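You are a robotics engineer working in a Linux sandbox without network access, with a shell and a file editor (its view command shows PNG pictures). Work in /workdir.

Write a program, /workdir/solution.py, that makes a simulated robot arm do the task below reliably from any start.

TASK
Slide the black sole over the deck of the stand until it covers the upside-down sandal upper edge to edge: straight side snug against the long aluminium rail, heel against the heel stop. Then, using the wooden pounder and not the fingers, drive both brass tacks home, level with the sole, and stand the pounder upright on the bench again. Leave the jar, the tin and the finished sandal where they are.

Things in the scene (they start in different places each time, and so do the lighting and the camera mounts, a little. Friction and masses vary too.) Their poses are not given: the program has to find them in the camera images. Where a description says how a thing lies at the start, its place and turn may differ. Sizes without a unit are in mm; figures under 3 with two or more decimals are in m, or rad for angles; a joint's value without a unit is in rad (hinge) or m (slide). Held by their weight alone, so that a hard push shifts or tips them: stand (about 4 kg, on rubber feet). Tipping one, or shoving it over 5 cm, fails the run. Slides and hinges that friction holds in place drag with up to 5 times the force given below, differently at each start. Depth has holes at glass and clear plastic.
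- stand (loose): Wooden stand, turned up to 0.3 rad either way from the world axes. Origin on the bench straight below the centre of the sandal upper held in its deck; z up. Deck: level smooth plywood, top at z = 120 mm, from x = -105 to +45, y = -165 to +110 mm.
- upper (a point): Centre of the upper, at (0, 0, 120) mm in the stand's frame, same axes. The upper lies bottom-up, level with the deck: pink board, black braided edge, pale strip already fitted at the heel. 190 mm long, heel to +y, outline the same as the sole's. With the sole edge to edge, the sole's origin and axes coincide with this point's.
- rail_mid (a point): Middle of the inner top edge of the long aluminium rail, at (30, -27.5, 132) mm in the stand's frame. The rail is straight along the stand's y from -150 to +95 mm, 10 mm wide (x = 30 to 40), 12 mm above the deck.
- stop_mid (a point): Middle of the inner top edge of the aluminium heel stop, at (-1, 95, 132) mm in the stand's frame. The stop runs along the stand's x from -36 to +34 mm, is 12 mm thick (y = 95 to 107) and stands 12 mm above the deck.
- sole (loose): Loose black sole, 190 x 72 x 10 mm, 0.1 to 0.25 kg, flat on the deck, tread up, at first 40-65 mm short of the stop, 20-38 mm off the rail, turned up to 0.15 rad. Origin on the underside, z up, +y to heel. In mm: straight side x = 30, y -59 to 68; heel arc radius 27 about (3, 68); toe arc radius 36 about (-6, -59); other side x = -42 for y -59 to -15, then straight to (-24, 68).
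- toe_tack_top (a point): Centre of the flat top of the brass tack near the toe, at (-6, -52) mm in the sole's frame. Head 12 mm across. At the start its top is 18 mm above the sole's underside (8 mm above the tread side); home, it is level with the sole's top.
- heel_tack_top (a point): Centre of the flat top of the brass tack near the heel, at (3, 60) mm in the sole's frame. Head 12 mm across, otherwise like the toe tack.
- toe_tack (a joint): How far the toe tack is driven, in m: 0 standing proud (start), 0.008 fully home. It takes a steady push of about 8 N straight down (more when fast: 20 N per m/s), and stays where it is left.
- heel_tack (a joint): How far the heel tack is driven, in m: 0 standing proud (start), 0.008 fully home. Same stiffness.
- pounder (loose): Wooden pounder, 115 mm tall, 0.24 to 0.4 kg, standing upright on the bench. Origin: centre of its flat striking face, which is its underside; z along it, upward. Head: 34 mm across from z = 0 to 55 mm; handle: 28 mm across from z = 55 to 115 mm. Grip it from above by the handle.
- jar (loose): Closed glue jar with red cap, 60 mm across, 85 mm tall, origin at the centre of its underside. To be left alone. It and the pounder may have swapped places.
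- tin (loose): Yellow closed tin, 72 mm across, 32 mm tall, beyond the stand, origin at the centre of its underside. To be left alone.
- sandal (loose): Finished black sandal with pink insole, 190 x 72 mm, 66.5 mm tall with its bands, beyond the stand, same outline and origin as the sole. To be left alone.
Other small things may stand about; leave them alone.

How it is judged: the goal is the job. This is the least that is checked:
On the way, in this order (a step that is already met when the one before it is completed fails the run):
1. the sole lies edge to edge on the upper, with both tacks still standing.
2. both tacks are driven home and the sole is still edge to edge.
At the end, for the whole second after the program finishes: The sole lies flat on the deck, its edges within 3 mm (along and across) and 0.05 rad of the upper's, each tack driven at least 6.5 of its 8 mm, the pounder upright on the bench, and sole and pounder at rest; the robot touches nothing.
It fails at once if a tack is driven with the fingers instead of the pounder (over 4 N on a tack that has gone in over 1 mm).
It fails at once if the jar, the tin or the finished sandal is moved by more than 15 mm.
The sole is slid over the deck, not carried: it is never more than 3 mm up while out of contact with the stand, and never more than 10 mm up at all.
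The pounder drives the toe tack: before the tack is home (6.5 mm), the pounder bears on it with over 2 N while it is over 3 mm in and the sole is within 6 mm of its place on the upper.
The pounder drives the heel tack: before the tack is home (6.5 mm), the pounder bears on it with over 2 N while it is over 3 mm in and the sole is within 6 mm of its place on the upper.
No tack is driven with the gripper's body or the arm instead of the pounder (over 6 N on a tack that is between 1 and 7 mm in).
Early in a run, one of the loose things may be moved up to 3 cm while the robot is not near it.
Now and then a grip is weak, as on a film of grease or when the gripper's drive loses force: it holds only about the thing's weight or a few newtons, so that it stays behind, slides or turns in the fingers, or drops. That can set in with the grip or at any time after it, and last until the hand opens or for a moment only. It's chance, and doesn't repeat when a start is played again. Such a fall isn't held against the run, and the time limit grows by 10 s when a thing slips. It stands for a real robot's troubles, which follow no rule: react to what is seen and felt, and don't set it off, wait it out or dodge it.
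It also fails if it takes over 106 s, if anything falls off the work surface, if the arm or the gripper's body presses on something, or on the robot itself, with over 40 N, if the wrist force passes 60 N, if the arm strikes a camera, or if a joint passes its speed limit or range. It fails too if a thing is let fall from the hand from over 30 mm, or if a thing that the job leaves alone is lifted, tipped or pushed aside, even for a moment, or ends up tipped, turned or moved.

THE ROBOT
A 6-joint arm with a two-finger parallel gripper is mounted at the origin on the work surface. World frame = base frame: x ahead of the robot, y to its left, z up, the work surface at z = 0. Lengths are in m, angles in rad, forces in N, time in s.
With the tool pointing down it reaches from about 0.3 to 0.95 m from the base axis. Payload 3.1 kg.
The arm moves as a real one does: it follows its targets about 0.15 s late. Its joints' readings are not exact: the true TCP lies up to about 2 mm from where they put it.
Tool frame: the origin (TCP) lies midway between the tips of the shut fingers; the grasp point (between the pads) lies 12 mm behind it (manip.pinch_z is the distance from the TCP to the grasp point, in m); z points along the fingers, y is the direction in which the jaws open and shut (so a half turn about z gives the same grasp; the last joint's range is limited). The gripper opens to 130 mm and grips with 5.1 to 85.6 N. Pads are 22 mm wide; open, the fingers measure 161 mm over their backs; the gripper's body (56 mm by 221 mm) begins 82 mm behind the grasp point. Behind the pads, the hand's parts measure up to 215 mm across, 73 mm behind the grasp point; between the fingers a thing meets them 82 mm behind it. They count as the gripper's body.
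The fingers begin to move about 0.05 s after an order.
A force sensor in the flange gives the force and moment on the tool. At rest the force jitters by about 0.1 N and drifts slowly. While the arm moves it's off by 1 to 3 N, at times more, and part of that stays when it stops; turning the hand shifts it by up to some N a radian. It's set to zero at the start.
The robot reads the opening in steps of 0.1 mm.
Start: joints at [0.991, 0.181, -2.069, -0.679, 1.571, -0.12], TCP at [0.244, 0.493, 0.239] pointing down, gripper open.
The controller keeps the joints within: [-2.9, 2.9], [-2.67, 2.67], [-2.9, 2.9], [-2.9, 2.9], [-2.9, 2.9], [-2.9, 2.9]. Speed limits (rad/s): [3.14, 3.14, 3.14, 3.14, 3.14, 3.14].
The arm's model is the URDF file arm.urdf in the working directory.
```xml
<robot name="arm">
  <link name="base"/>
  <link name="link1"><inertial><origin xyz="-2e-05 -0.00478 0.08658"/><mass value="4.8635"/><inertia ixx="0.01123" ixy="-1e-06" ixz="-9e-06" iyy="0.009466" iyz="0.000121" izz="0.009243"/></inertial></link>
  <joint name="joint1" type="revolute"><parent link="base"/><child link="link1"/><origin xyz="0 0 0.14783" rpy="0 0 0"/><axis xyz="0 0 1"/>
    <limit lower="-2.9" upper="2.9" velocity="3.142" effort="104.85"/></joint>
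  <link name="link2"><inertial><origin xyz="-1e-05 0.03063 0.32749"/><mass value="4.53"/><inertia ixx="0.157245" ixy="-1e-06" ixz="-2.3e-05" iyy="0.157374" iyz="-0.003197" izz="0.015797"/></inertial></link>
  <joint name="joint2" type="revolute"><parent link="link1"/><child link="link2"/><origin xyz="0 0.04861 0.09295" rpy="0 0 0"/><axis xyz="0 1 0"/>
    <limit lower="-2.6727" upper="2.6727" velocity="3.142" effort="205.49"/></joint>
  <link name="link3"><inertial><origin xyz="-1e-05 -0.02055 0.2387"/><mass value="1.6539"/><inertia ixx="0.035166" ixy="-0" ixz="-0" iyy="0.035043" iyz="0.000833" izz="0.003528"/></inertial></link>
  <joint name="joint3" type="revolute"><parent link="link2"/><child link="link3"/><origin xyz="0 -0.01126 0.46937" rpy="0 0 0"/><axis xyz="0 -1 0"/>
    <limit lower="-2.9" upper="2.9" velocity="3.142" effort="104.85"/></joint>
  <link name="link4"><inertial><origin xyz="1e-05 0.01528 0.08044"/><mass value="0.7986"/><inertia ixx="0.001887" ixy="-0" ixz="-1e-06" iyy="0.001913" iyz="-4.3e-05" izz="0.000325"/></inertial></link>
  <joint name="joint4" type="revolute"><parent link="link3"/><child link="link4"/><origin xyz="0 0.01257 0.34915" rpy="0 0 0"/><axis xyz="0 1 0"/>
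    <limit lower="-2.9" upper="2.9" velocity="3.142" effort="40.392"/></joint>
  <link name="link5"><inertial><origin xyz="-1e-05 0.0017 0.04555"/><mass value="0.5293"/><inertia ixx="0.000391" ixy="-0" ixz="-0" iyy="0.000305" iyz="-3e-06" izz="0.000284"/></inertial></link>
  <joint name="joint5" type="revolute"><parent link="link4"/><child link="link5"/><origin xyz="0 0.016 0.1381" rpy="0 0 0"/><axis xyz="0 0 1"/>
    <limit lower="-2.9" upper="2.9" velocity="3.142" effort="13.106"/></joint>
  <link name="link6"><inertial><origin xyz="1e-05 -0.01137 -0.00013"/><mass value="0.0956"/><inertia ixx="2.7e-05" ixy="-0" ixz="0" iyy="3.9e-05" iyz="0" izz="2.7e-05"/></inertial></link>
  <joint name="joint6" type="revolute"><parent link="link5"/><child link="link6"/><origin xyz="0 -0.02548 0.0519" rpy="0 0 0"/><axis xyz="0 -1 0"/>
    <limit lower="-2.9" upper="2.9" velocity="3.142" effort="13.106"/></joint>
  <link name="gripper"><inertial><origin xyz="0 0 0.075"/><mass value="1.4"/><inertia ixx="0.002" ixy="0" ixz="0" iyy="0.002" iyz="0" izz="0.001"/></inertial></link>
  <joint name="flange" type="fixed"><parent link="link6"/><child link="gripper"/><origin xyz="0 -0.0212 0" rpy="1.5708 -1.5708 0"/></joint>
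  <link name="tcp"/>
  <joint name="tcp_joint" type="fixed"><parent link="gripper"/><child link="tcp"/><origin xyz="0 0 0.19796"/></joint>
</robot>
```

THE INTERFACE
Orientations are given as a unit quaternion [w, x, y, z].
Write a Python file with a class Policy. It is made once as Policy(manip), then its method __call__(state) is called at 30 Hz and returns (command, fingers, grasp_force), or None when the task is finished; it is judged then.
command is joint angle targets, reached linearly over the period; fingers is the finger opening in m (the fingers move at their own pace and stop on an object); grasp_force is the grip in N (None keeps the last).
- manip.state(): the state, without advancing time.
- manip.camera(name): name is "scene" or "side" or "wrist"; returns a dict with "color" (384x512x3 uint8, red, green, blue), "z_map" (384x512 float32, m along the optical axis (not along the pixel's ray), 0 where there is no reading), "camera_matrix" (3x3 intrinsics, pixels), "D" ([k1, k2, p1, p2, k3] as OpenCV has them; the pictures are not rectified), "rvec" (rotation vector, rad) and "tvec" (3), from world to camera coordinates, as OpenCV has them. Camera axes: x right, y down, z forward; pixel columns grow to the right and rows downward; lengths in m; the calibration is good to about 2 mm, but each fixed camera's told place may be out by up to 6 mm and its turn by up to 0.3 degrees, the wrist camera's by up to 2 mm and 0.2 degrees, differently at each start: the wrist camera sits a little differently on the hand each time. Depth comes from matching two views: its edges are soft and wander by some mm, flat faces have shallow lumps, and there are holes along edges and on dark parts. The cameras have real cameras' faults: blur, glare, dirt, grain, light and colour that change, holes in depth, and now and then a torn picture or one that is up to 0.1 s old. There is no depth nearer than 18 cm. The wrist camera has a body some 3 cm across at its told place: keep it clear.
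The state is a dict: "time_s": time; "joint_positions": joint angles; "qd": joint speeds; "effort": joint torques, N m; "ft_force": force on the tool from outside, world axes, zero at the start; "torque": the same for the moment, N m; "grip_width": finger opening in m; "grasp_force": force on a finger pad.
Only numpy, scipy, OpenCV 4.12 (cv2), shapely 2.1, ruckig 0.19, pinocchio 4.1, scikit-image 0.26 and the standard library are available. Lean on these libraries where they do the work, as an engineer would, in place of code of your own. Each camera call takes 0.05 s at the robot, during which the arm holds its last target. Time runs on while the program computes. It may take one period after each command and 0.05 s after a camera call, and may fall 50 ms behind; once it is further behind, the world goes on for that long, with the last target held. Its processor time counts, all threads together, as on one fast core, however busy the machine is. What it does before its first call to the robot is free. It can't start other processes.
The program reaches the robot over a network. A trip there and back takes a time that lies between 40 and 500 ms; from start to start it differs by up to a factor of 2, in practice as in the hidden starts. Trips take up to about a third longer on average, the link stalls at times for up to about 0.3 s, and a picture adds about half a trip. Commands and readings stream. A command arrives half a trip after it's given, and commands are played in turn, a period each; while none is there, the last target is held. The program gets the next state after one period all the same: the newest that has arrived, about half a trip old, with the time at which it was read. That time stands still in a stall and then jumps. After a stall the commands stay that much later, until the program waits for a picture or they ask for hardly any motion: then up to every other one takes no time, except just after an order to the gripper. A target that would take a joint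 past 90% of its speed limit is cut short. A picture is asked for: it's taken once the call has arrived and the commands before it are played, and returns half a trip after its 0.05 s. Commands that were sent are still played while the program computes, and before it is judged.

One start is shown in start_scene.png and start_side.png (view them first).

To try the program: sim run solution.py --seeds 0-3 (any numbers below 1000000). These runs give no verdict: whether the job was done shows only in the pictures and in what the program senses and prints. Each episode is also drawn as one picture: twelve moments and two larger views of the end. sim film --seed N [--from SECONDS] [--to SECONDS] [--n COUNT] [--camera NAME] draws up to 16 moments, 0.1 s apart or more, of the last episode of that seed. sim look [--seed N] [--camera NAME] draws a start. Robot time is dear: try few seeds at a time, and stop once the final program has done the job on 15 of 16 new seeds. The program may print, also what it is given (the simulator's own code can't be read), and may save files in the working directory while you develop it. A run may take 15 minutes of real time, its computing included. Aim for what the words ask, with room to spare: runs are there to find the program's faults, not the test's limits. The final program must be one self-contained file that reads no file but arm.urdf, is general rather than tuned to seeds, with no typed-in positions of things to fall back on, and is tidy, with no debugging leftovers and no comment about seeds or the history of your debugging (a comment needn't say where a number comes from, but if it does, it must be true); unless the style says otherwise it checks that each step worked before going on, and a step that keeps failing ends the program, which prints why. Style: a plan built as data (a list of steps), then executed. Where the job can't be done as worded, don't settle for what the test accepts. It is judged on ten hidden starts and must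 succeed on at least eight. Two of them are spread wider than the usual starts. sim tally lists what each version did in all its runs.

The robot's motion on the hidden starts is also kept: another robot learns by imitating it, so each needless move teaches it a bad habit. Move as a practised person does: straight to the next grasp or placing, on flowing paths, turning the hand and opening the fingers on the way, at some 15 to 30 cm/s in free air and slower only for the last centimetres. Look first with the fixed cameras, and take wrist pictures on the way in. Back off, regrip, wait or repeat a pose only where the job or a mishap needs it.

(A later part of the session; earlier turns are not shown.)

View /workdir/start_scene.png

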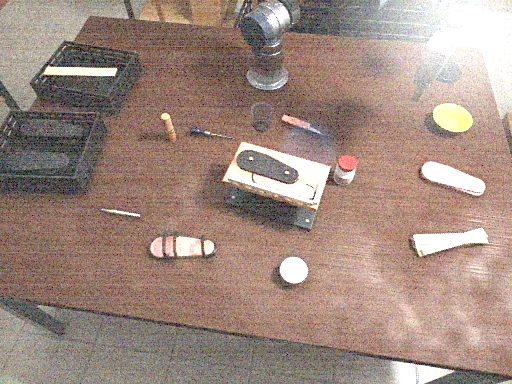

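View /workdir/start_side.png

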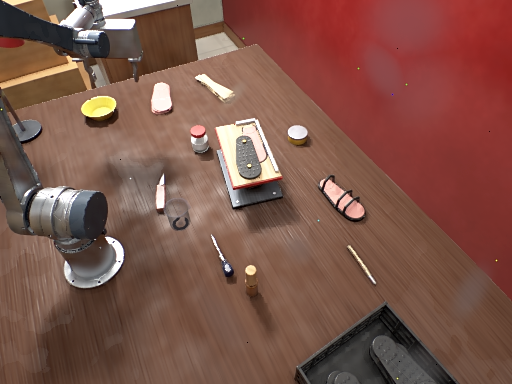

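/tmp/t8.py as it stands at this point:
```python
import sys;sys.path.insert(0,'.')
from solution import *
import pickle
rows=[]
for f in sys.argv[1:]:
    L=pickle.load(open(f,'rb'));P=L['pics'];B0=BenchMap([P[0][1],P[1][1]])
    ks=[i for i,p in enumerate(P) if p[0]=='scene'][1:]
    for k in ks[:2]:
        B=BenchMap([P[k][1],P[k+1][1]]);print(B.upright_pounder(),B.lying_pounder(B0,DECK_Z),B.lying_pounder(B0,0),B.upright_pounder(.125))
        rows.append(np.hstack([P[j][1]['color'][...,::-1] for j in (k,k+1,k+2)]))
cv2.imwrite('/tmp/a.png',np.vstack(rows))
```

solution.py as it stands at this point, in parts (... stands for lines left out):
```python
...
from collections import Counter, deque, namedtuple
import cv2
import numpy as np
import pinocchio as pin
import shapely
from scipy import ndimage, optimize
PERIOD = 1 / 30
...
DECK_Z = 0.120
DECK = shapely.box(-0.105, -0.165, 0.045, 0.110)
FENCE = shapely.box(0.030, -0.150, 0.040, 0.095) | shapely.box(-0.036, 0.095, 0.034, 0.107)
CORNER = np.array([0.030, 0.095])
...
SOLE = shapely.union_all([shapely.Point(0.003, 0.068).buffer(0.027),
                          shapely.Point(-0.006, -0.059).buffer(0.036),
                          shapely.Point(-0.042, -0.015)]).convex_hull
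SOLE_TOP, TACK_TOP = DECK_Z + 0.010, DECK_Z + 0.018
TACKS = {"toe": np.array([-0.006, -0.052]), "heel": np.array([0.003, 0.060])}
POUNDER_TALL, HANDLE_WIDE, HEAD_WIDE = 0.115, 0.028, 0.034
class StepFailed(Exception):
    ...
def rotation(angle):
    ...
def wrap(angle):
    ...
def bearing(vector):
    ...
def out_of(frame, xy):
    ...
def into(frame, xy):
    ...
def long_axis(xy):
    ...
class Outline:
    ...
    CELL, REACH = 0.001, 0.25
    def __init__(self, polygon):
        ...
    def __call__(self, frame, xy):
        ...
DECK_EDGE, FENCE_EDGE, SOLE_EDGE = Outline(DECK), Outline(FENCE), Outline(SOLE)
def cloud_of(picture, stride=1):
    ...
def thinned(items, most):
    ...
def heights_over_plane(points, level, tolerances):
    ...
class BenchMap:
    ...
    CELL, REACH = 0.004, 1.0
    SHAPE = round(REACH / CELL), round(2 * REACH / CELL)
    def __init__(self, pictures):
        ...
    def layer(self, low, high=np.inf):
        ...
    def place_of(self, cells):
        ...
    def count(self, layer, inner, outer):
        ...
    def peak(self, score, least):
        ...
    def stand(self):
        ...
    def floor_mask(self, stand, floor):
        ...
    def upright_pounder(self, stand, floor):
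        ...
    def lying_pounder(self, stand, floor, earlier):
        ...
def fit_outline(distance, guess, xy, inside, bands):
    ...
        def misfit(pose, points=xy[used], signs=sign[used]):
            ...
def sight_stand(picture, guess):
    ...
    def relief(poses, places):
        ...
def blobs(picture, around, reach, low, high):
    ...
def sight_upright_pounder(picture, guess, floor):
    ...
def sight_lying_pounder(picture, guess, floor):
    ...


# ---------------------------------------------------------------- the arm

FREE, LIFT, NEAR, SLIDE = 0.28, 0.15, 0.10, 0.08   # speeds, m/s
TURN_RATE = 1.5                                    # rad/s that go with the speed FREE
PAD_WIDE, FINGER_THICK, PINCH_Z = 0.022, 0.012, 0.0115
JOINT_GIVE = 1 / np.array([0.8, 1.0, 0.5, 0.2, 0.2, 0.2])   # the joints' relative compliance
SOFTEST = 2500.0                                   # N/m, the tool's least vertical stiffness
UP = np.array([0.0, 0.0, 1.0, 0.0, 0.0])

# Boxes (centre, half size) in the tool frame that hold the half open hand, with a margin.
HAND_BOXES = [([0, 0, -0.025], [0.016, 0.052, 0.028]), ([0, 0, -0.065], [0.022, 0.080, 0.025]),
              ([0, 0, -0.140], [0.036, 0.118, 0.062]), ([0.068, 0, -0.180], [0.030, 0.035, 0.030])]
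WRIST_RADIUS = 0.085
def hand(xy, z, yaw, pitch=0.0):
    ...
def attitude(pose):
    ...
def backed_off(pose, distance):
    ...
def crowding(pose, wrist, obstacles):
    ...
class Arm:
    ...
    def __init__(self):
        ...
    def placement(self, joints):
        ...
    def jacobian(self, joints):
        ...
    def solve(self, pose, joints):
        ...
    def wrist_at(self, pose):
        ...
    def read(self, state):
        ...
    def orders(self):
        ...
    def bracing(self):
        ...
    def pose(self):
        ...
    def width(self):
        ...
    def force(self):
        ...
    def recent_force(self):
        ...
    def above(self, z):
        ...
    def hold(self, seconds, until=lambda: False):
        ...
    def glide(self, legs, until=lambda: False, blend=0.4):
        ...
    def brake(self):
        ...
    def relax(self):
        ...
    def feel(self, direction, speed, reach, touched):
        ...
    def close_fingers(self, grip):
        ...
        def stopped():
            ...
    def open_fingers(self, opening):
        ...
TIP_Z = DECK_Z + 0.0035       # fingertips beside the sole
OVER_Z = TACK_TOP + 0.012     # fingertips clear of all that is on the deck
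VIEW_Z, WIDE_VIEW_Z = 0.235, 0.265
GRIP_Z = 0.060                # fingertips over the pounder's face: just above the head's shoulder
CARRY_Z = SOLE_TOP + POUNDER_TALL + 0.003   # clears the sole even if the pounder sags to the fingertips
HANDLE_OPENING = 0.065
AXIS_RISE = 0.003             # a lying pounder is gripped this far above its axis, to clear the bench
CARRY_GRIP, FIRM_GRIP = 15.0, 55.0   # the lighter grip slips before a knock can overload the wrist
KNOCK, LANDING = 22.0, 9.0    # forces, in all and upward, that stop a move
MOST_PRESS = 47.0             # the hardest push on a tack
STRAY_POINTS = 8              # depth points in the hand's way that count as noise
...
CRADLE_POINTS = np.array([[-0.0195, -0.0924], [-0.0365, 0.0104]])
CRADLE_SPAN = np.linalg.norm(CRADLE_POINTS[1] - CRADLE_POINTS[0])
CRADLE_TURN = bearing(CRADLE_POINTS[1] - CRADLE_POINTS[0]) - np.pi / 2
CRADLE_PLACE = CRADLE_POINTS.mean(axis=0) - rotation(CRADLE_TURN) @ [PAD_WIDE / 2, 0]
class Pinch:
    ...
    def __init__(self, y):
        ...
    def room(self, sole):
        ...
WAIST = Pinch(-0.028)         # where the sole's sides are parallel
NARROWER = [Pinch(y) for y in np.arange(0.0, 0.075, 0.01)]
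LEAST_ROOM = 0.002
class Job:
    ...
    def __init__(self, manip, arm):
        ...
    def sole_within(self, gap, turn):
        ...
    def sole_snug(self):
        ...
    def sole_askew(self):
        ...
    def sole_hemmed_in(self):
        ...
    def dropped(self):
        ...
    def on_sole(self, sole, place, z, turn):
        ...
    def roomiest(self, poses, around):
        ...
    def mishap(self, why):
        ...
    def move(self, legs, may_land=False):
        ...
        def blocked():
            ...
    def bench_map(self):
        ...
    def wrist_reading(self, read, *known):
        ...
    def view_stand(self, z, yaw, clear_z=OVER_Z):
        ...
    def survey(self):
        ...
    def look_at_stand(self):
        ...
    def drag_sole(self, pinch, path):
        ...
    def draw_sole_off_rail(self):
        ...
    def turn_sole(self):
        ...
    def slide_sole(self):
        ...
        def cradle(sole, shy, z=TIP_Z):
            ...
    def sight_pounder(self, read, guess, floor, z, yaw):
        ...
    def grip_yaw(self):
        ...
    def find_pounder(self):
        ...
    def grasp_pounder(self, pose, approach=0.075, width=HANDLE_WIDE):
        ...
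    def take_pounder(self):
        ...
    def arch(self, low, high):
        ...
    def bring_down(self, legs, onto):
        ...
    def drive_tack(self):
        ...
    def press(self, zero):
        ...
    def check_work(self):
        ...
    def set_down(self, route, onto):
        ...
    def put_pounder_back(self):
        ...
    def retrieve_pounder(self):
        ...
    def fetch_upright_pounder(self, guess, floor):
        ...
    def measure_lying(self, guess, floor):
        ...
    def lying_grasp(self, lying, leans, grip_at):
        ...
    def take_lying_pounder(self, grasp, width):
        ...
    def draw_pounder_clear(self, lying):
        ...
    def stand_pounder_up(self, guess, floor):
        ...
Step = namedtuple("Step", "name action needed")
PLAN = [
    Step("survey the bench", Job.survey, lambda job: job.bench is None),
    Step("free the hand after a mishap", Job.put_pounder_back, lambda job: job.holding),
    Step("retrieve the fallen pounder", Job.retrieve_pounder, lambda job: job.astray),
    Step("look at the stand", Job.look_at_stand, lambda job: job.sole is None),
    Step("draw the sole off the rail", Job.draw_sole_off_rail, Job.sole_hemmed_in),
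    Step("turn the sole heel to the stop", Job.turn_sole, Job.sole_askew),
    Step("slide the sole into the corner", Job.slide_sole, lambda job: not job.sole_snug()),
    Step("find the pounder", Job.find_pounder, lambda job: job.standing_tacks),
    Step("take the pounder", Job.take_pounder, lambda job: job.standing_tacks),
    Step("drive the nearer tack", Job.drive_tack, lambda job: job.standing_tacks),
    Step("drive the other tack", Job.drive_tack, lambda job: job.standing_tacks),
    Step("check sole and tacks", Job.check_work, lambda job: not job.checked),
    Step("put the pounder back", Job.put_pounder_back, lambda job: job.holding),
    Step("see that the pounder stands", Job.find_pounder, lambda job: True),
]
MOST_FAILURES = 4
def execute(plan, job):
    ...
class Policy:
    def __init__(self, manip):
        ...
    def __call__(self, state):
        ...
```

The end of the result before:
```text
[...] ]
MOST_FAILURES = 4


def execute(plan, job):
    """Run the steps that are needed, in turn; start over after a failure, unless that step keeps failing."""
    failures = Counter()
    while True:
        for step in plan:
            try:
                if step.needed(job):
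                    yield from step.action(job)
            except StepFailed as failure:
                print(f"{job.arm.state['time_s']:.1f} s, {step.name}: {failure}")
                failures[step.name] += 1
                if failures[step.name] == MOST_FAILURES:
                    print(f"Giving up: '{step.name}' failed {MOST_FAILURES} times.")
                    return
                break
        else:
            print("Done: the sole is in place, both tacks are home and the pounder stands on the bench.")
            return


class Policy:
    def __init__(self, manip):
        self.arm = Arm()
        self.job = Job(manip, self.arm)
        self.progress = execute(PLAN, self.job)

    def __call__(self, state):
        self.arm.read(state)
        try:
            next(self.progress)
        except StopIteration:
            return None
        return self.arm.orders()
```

```bash
cd /workdir; sed -i "s|# N/m, the tool's least vertical stiffness|# N/m, about the tool's least vertical stiffness|; s|# the joints' relative compliance|# the joints' rough relative compliance|" solution.py; sim run solution.py --seeds 2000-2007 | grep -v drawn
```

```text
seed 2000: ran (28.82 s)
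  peaks (forces smoothed over 0.04 s; joint_speed as a share of its limit): {'wrist_N': 30.76, 'joint_speed': 0.27}
  printed:
    Sole off by -0.2 mm across, 0.3 mm along, -0.004 rad; toe tack 0.1 mm proud; heel tack -0.1 mm proud
    Done: the sole is in place, both tacks are home and the pounder stands on the bench.
seed 2001: ran (30.02 s)
  peaks (forces smoothed over 0.04 s; joint_speed as a share of its limit): {'wrist_N': 26.79, 'joint_speed': 0.34}
  printed:
    Sole off by -0.3 mm across, 0.6 mm along, -0.007 rad; toe tack 0.4 mm proud; heel tack 0.1 mm proud
    Done: the sole is in place, both tacks are home and the pounder stands on the bench.
seed 2002: ran (28.85 s)
  peaks (forces smoothed over 0.04 s; joint_speed as a share of its limit): {'wrist_N': 26.22, 'joint_speed': 0.31}
  printed:
    Sole off by -0.1 mm across, 0.4 mm along, -0.004 rad; toe tack 0.4 mm proud; heel tack 0.1 mm proud
    Done: the sole is in place, both tacks are home and the pounder stands on the bench.
seed 2003: ran (29.61 s)
  peaks (forces smoothed over 0.04 s; joint_speed as a share of its limit): {'wrist_N': 34.43, 'joint_speed': 0.33}
  printed:
    Sole off by -0.0 mm across, -0.4 mm along, -0.001 rad; toe tack 0.1 mm proud; heel tack -0.1 mm proud
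    Done: the sole is in place, both tacks are home and the pounder stands on the bench.
seed 2004: ran (30.12 s)
  peaks (forces smoothed over 0.04 s; joint_speed as a share of its limit): {'wrist_N': 25.2, 'joint_speed': 0.27}
  printed:
    Sole off by -0.3 mm across, -0.0 mm along, -0.007 rad; toe tack 0.2 mm proud; heel tack 0.0 mm proud
    Done: the sole is in place, both tacks are home and the pounder stands on the bench.
seed 2005: ran (27.7 s)
  peaks (forces smoothed over 0.04 s; joint_speed as a share of its limit): {'wrist_N': 34.17, 'joint_speed': 0.29}
  printed:
    Sole off by -0.1 mm across, 0.4 mm along, 0.002 rad; toe tack 0.1 mm proud; heel tack 0.2 mm proud
    Done: the sole is in place, both tacks are home and the pounder stands on the bench.
seed 2006: ran (29.37 s)
  peaks (forces smoothed over 0.04 s; joint_speed as a share of its limit): {'wrist_N': 33.94, 'joint_speed': 0.27}
  printed:
    Sole off by -0.3 mm across, -0.4 mm along, -0.003 rad; toe tack 0.2 mm proud; heel tack 0.0 mm proud
    Done: the sole is in place, both tacks are home and the pounder stands on the bench.
seed 2007: ran (35.48 s, 0.05 s of it while the program computed)
  peaks (forces smoothed over 0.04 s; joint_speed as a share of its limit): {'wrist_N': 29.9, 'joint_speed': 0.5}
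  printed:
    Sole off by -0.2 mm across, -0.3 mm along, -0.005 rad; toe tack 0.6 mm proud; heel tack -0.1 mm proud
    Done: the sole is in place, both tacks are home and the pounder stands on the bench.
8 run
```

```bash
cd /workdir; sim run solution.py --seeds 2008-2015 | tee /tmp/last | grep -v drawn; grep drawn /tmp/last; sim tally
```

```text
seed 2008: ran (35.93 s)
  peaks (forces smoothed over 0.04 s; joint_speed as a share of its limit): {'wrist_N': 25.25, 'joint_speed': 0.5}
  printed:
    Sole off by 0.0 mm across, 0.4 mm along, -0.001 rad; toe tack 0.4 mm proud; heel tack 0.2 mm proud
    Done: the sole is in place, both tacks are home and the pounder stands on the bench.
seed 2009: ran (30.87 s)
  peaks (forces smoothed over 0.04 s; joint_speed as a share of its limit): {'wrist_N': 24.38, 'joint_speed': 0.35}
  printed:
    Sole off by -0.3 mm across, 0.3 mm along, -0.002 rad; toe tack 0.3 mm proud; heel tack -0.0 mm proud
    Done: the sole is in place, both tacks are home and the pounder stands on the bench.
seed 2010: ran (27.57 s)
  peaks (forces smoothed over 0.04 s; joint_speed as a share of its limit): {'wrist_N': 30.47, 'joint_speed': 0.36}
  printed:
    Sole off by -0.4 mm across, -0.4 mm along, -0.004 rad; toe tack -0.1 mm proud; heel tack 0.0 mm proud
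    Done: the sole is in place, both tacks are home and the pounder stands on the bench.
seed 2011: ran (34.56 s)
  peaks (forces smoothed over 0.04 s; joint_speed as a share of its limit): {'wrist_N': 25.77, 'joint_speed': 0.49}
  printed:
    Sole off by -0.3 mm across, 0.4 mm along, -0.007 rad; toe tack 0.1 mm proud; heel tack -0.2 mm proud
    Done: the sole is in place, both tacks are home and the pounder stands on the bench.
seed 2012: ran (28.78 s)
  peaks (forces smoothed over 0.04 s; joint_speed as a share of its limit): {'wrist_N': 27.59, 'joint_speed': 0.3}
  printed:
    Sole off by -0.2 mm across, 0.1 mm along, -0.002 rad; toe tack 0.4 mm proud; heel tack 0.2 mm proud
    Done: the sole is in place, both tacks are home and the pounder stands on the bench.
seed 2013: ran (25.54 s)
  peaks (forces smoothed over 0.04 s; joint_speed as a share of its limit): {'wrist_N': 30.67, 'joint_speed': 0.3}
  printed:
    Sole off by -0.3 mm across, -0.8 mm along, 0.008 rad; toe tack 0.2 mm proud; heel tack 0.1 mm proud
    Done: the sole is in place, both tacks are home and the pounder stands on the bench.
seed 2014: ran (29.99 s, 0.1 s of it while the program computed)
  peaks (forces smoothed over 0.04 s; joint_speed as a share of its limit): {'wrist_N': 26.29, 'joint_speed': 0.25}
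  printed:
    Sole off by -0.4 mm across, -0.4 mm along, -0.003 rad; toe tack 0.2 mm proud; heel tack 0.3 mm proud
    Done: the sole is in place, both tacks are home and the pounder stands on the bench.
seed 2015: ran (27.38 s, 0.07 s of it while the program computed)
  peaks (forces smoothed over 0.04 s; joint_speed as a share of its limit): {'wrist_N': 23.71, 'joint_speed': 0.27}
  printed:
    Sole off by -0.2 mm across, -0.1 mm along, -0.004 rad; toe tack -0.1 mm proud; heel tack -0.2 mm proud
    Done: the sole is in place, both tacks are home and the pounder stands on the bench.
8 run
seed 2008 drawn, picture: /workdir/pics/film_57_2008.png
seed 2009 drawn, picture: /workdir/pics/film_57_2009.png
seed 2010 drawn, picture: /workdir/pics/film_57_2010.png
seed 2011 drawn, picture: /workdir/pics/film_57_2011.png
seed 2012 drawn, picture: /workdir/pics/film_57_2012.png
seed 2013 drawn, picture: /workdir/pics/film_57_2013.png
seed 2014 drawn, picture: /workdir/pics/film_57_2014.png
seed 2015 drawn, picture: /workdir/pics/film_57_2015.png
version 1, cap.py: 2 runs, on seeds 0-1; peak wrist force 0 N, highest fall 0 mm, largest shift of a thing to be left alone 0 mm
version 2, exp.py: 3 runs, on seeds 0,4,8; peak wrist force 5 N, highest fall 0 mm, largest shift of a thing to be left alone 0 mm
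version 3, dev.py: 2 runs, on seeds 0,8; peak wrist force 27 N, highest fall 0 mm, largest shift of a thing to be left alone 0 mm
version 4, dev.py: 4 runs, on seeds 2,14,22,42; peak wrist force 32 N, highest fall 0 mm, largest shift of a thing to be left alone 0 mm
version 5, dev.py: 10 runs, on seeds 2,24,27,38,46,100-104; peak wrist force 29 N, highest fall 0 mm, largest shift of a thing to be left alone 0 mm
version 6, dev.py: 6 runs, on seeds 0,14,27,46,100,103; peak wrist force 34 N, highest fall 0 mm, largest shift of a thing to be left alone 0 mm
version 7, devm.py: 5 runs, on seeds 22,42,100,103-104; peak wrist force 35 N, highest fall 136 mm, largest shift of a thing to be left alone 0 mm
version 8, devm.py: 2 runs, on seeds 22,42; peak wrist force 74 N, highest fall 127 mm, largest shift of a thing to be left alone 0 mm
version 9, devm.py: 4 runs, on seeds 42,100-102; peak wrist force 47 N, highest fall 155 mm, largest shift of a thing to be left alone 0 mm
version 10, devm.py: 3 runs, on seeds 22,32,105; peak wrist force 30 N, highest fall 0 mm, largest shift of a thing to be left alone 0 mm
version 11, solution.py as it stands: 16 runs, on seeds 2000-2015; peak wrist force 34 N, highest fall 0 mm, largest shift of a thing to be left alone 0 mm
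```

```bash
cd /workdir; python3 -c "
import cv2,glob,numpy as np
I=[]
for s in range(2000,2016):
    a=cv2.imread(glob.glob(f'pics/film_*_{s}.png')[0]);h,w=a.shape[:2]
    e=a[h-450:];t=np.hstack([cv2.resize(e[:,:600],(240,240*450//600+120))[:300],cv2.resize(e[80:420,760:1060],(265,300))]);cv2.putText(t,str(s),(5,290),0,.6,(0,255,0),2);I.append(t)
cv2.imwrite('/tmp/a.png',np.vstack([np.hstack(I[4*r:4*r+4]) for r in range(4)]))"; sim film --seed 2008 --from 5 --to 30 --n 16 --camera wrist
```

View /tmp/a.png

```text
picture: /workdir/pics/part_4_2008.png
```

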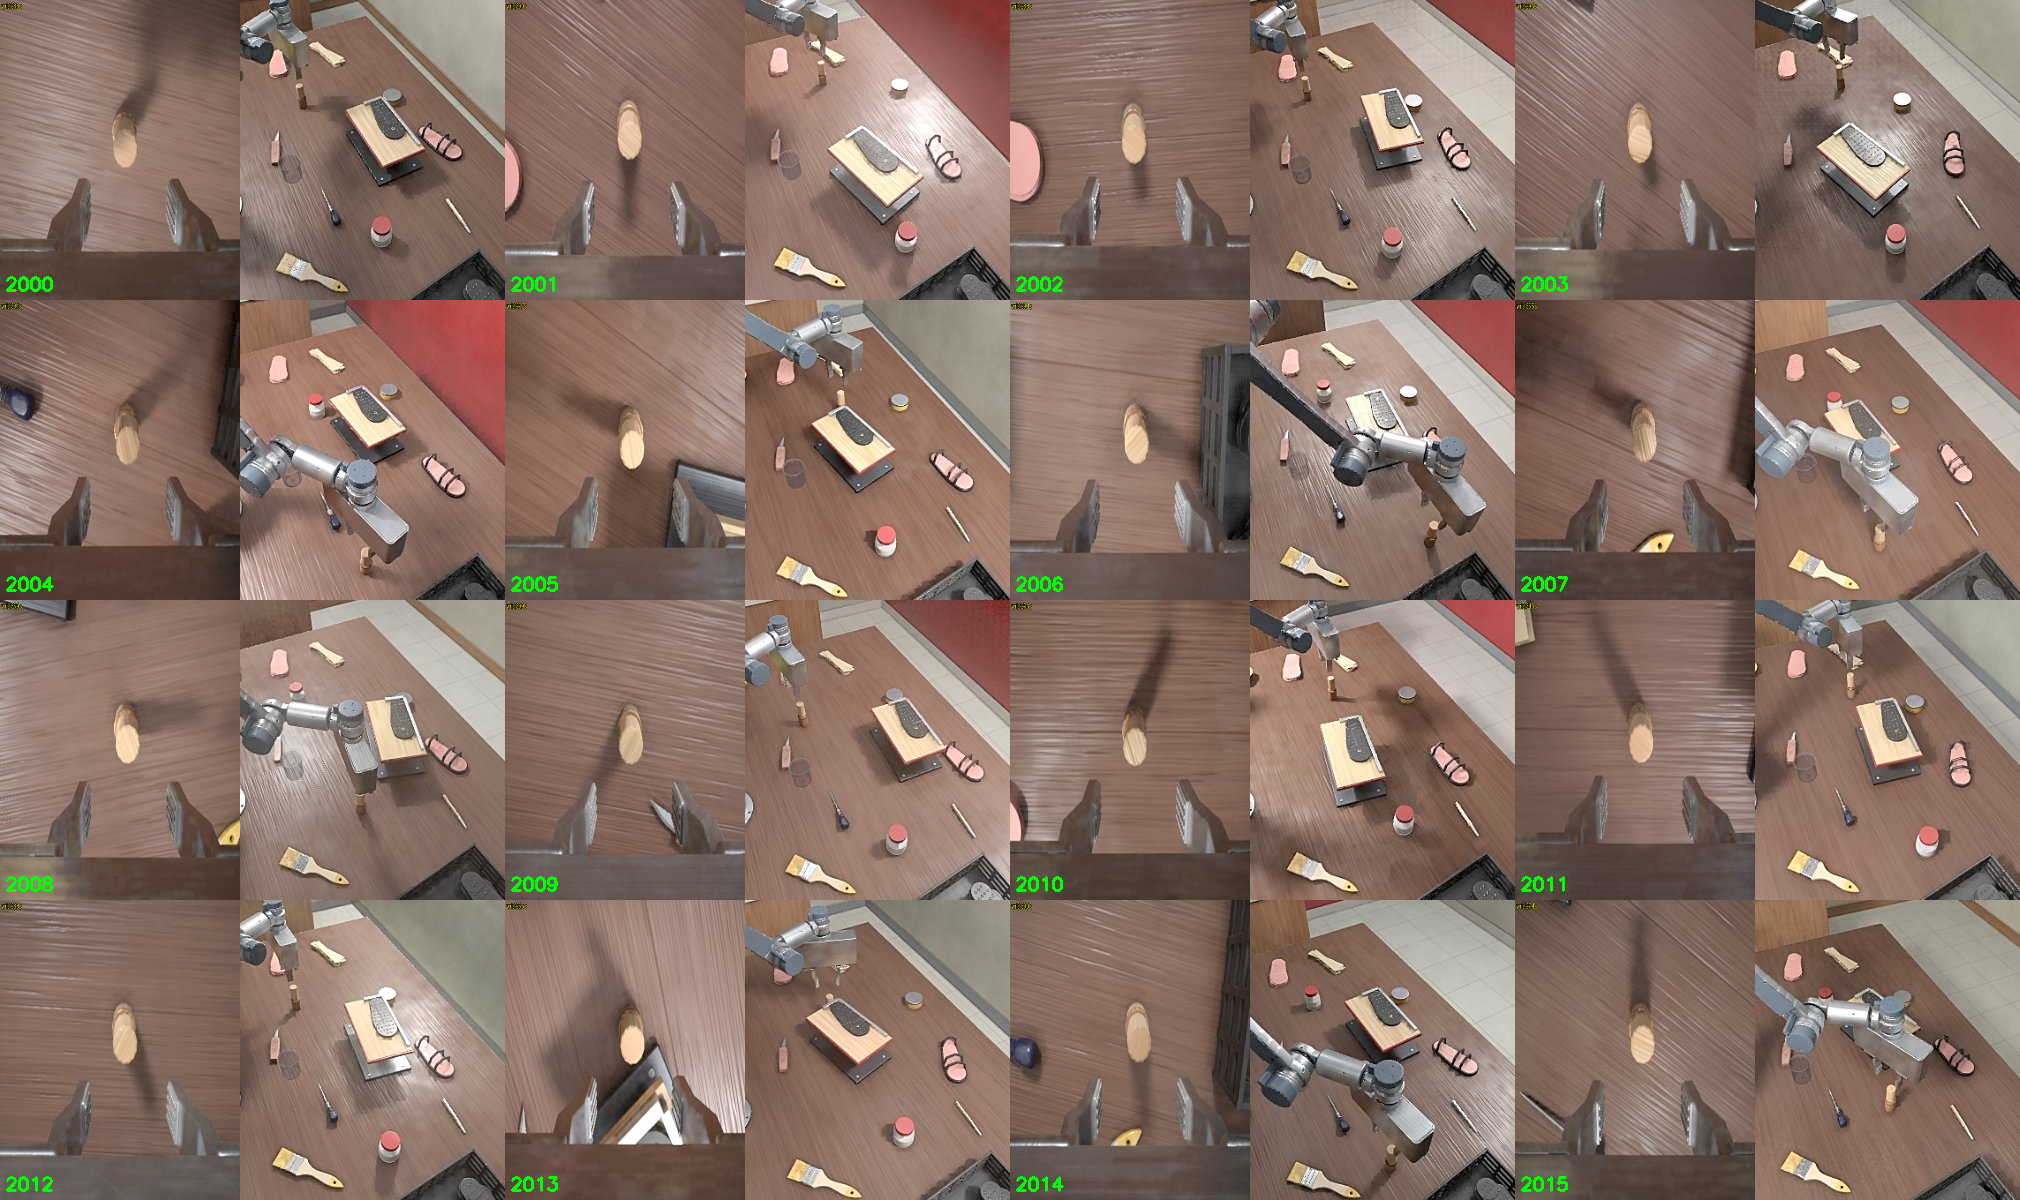

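```bash
cd /workdir; rm -rf data base.py cap.py exp.py exp_body.py p1.py p2.py wrap.py meddle.py meddle2.py dev.py devm.py mode.txt __pycache__; ls; grep -niE "seed|debug|pickle|open\(" solution.py; sim tally | tail -1
```

```text
arm.urdf
pics
solution.py
start_scene.png
start_side.png
version 11, solution.py as it stands: 16 runs, on seeds 2000-2015; peak wrist force 34 N, highest fall 0 mm, largest shift of a thing to be left alone 0 mm
```

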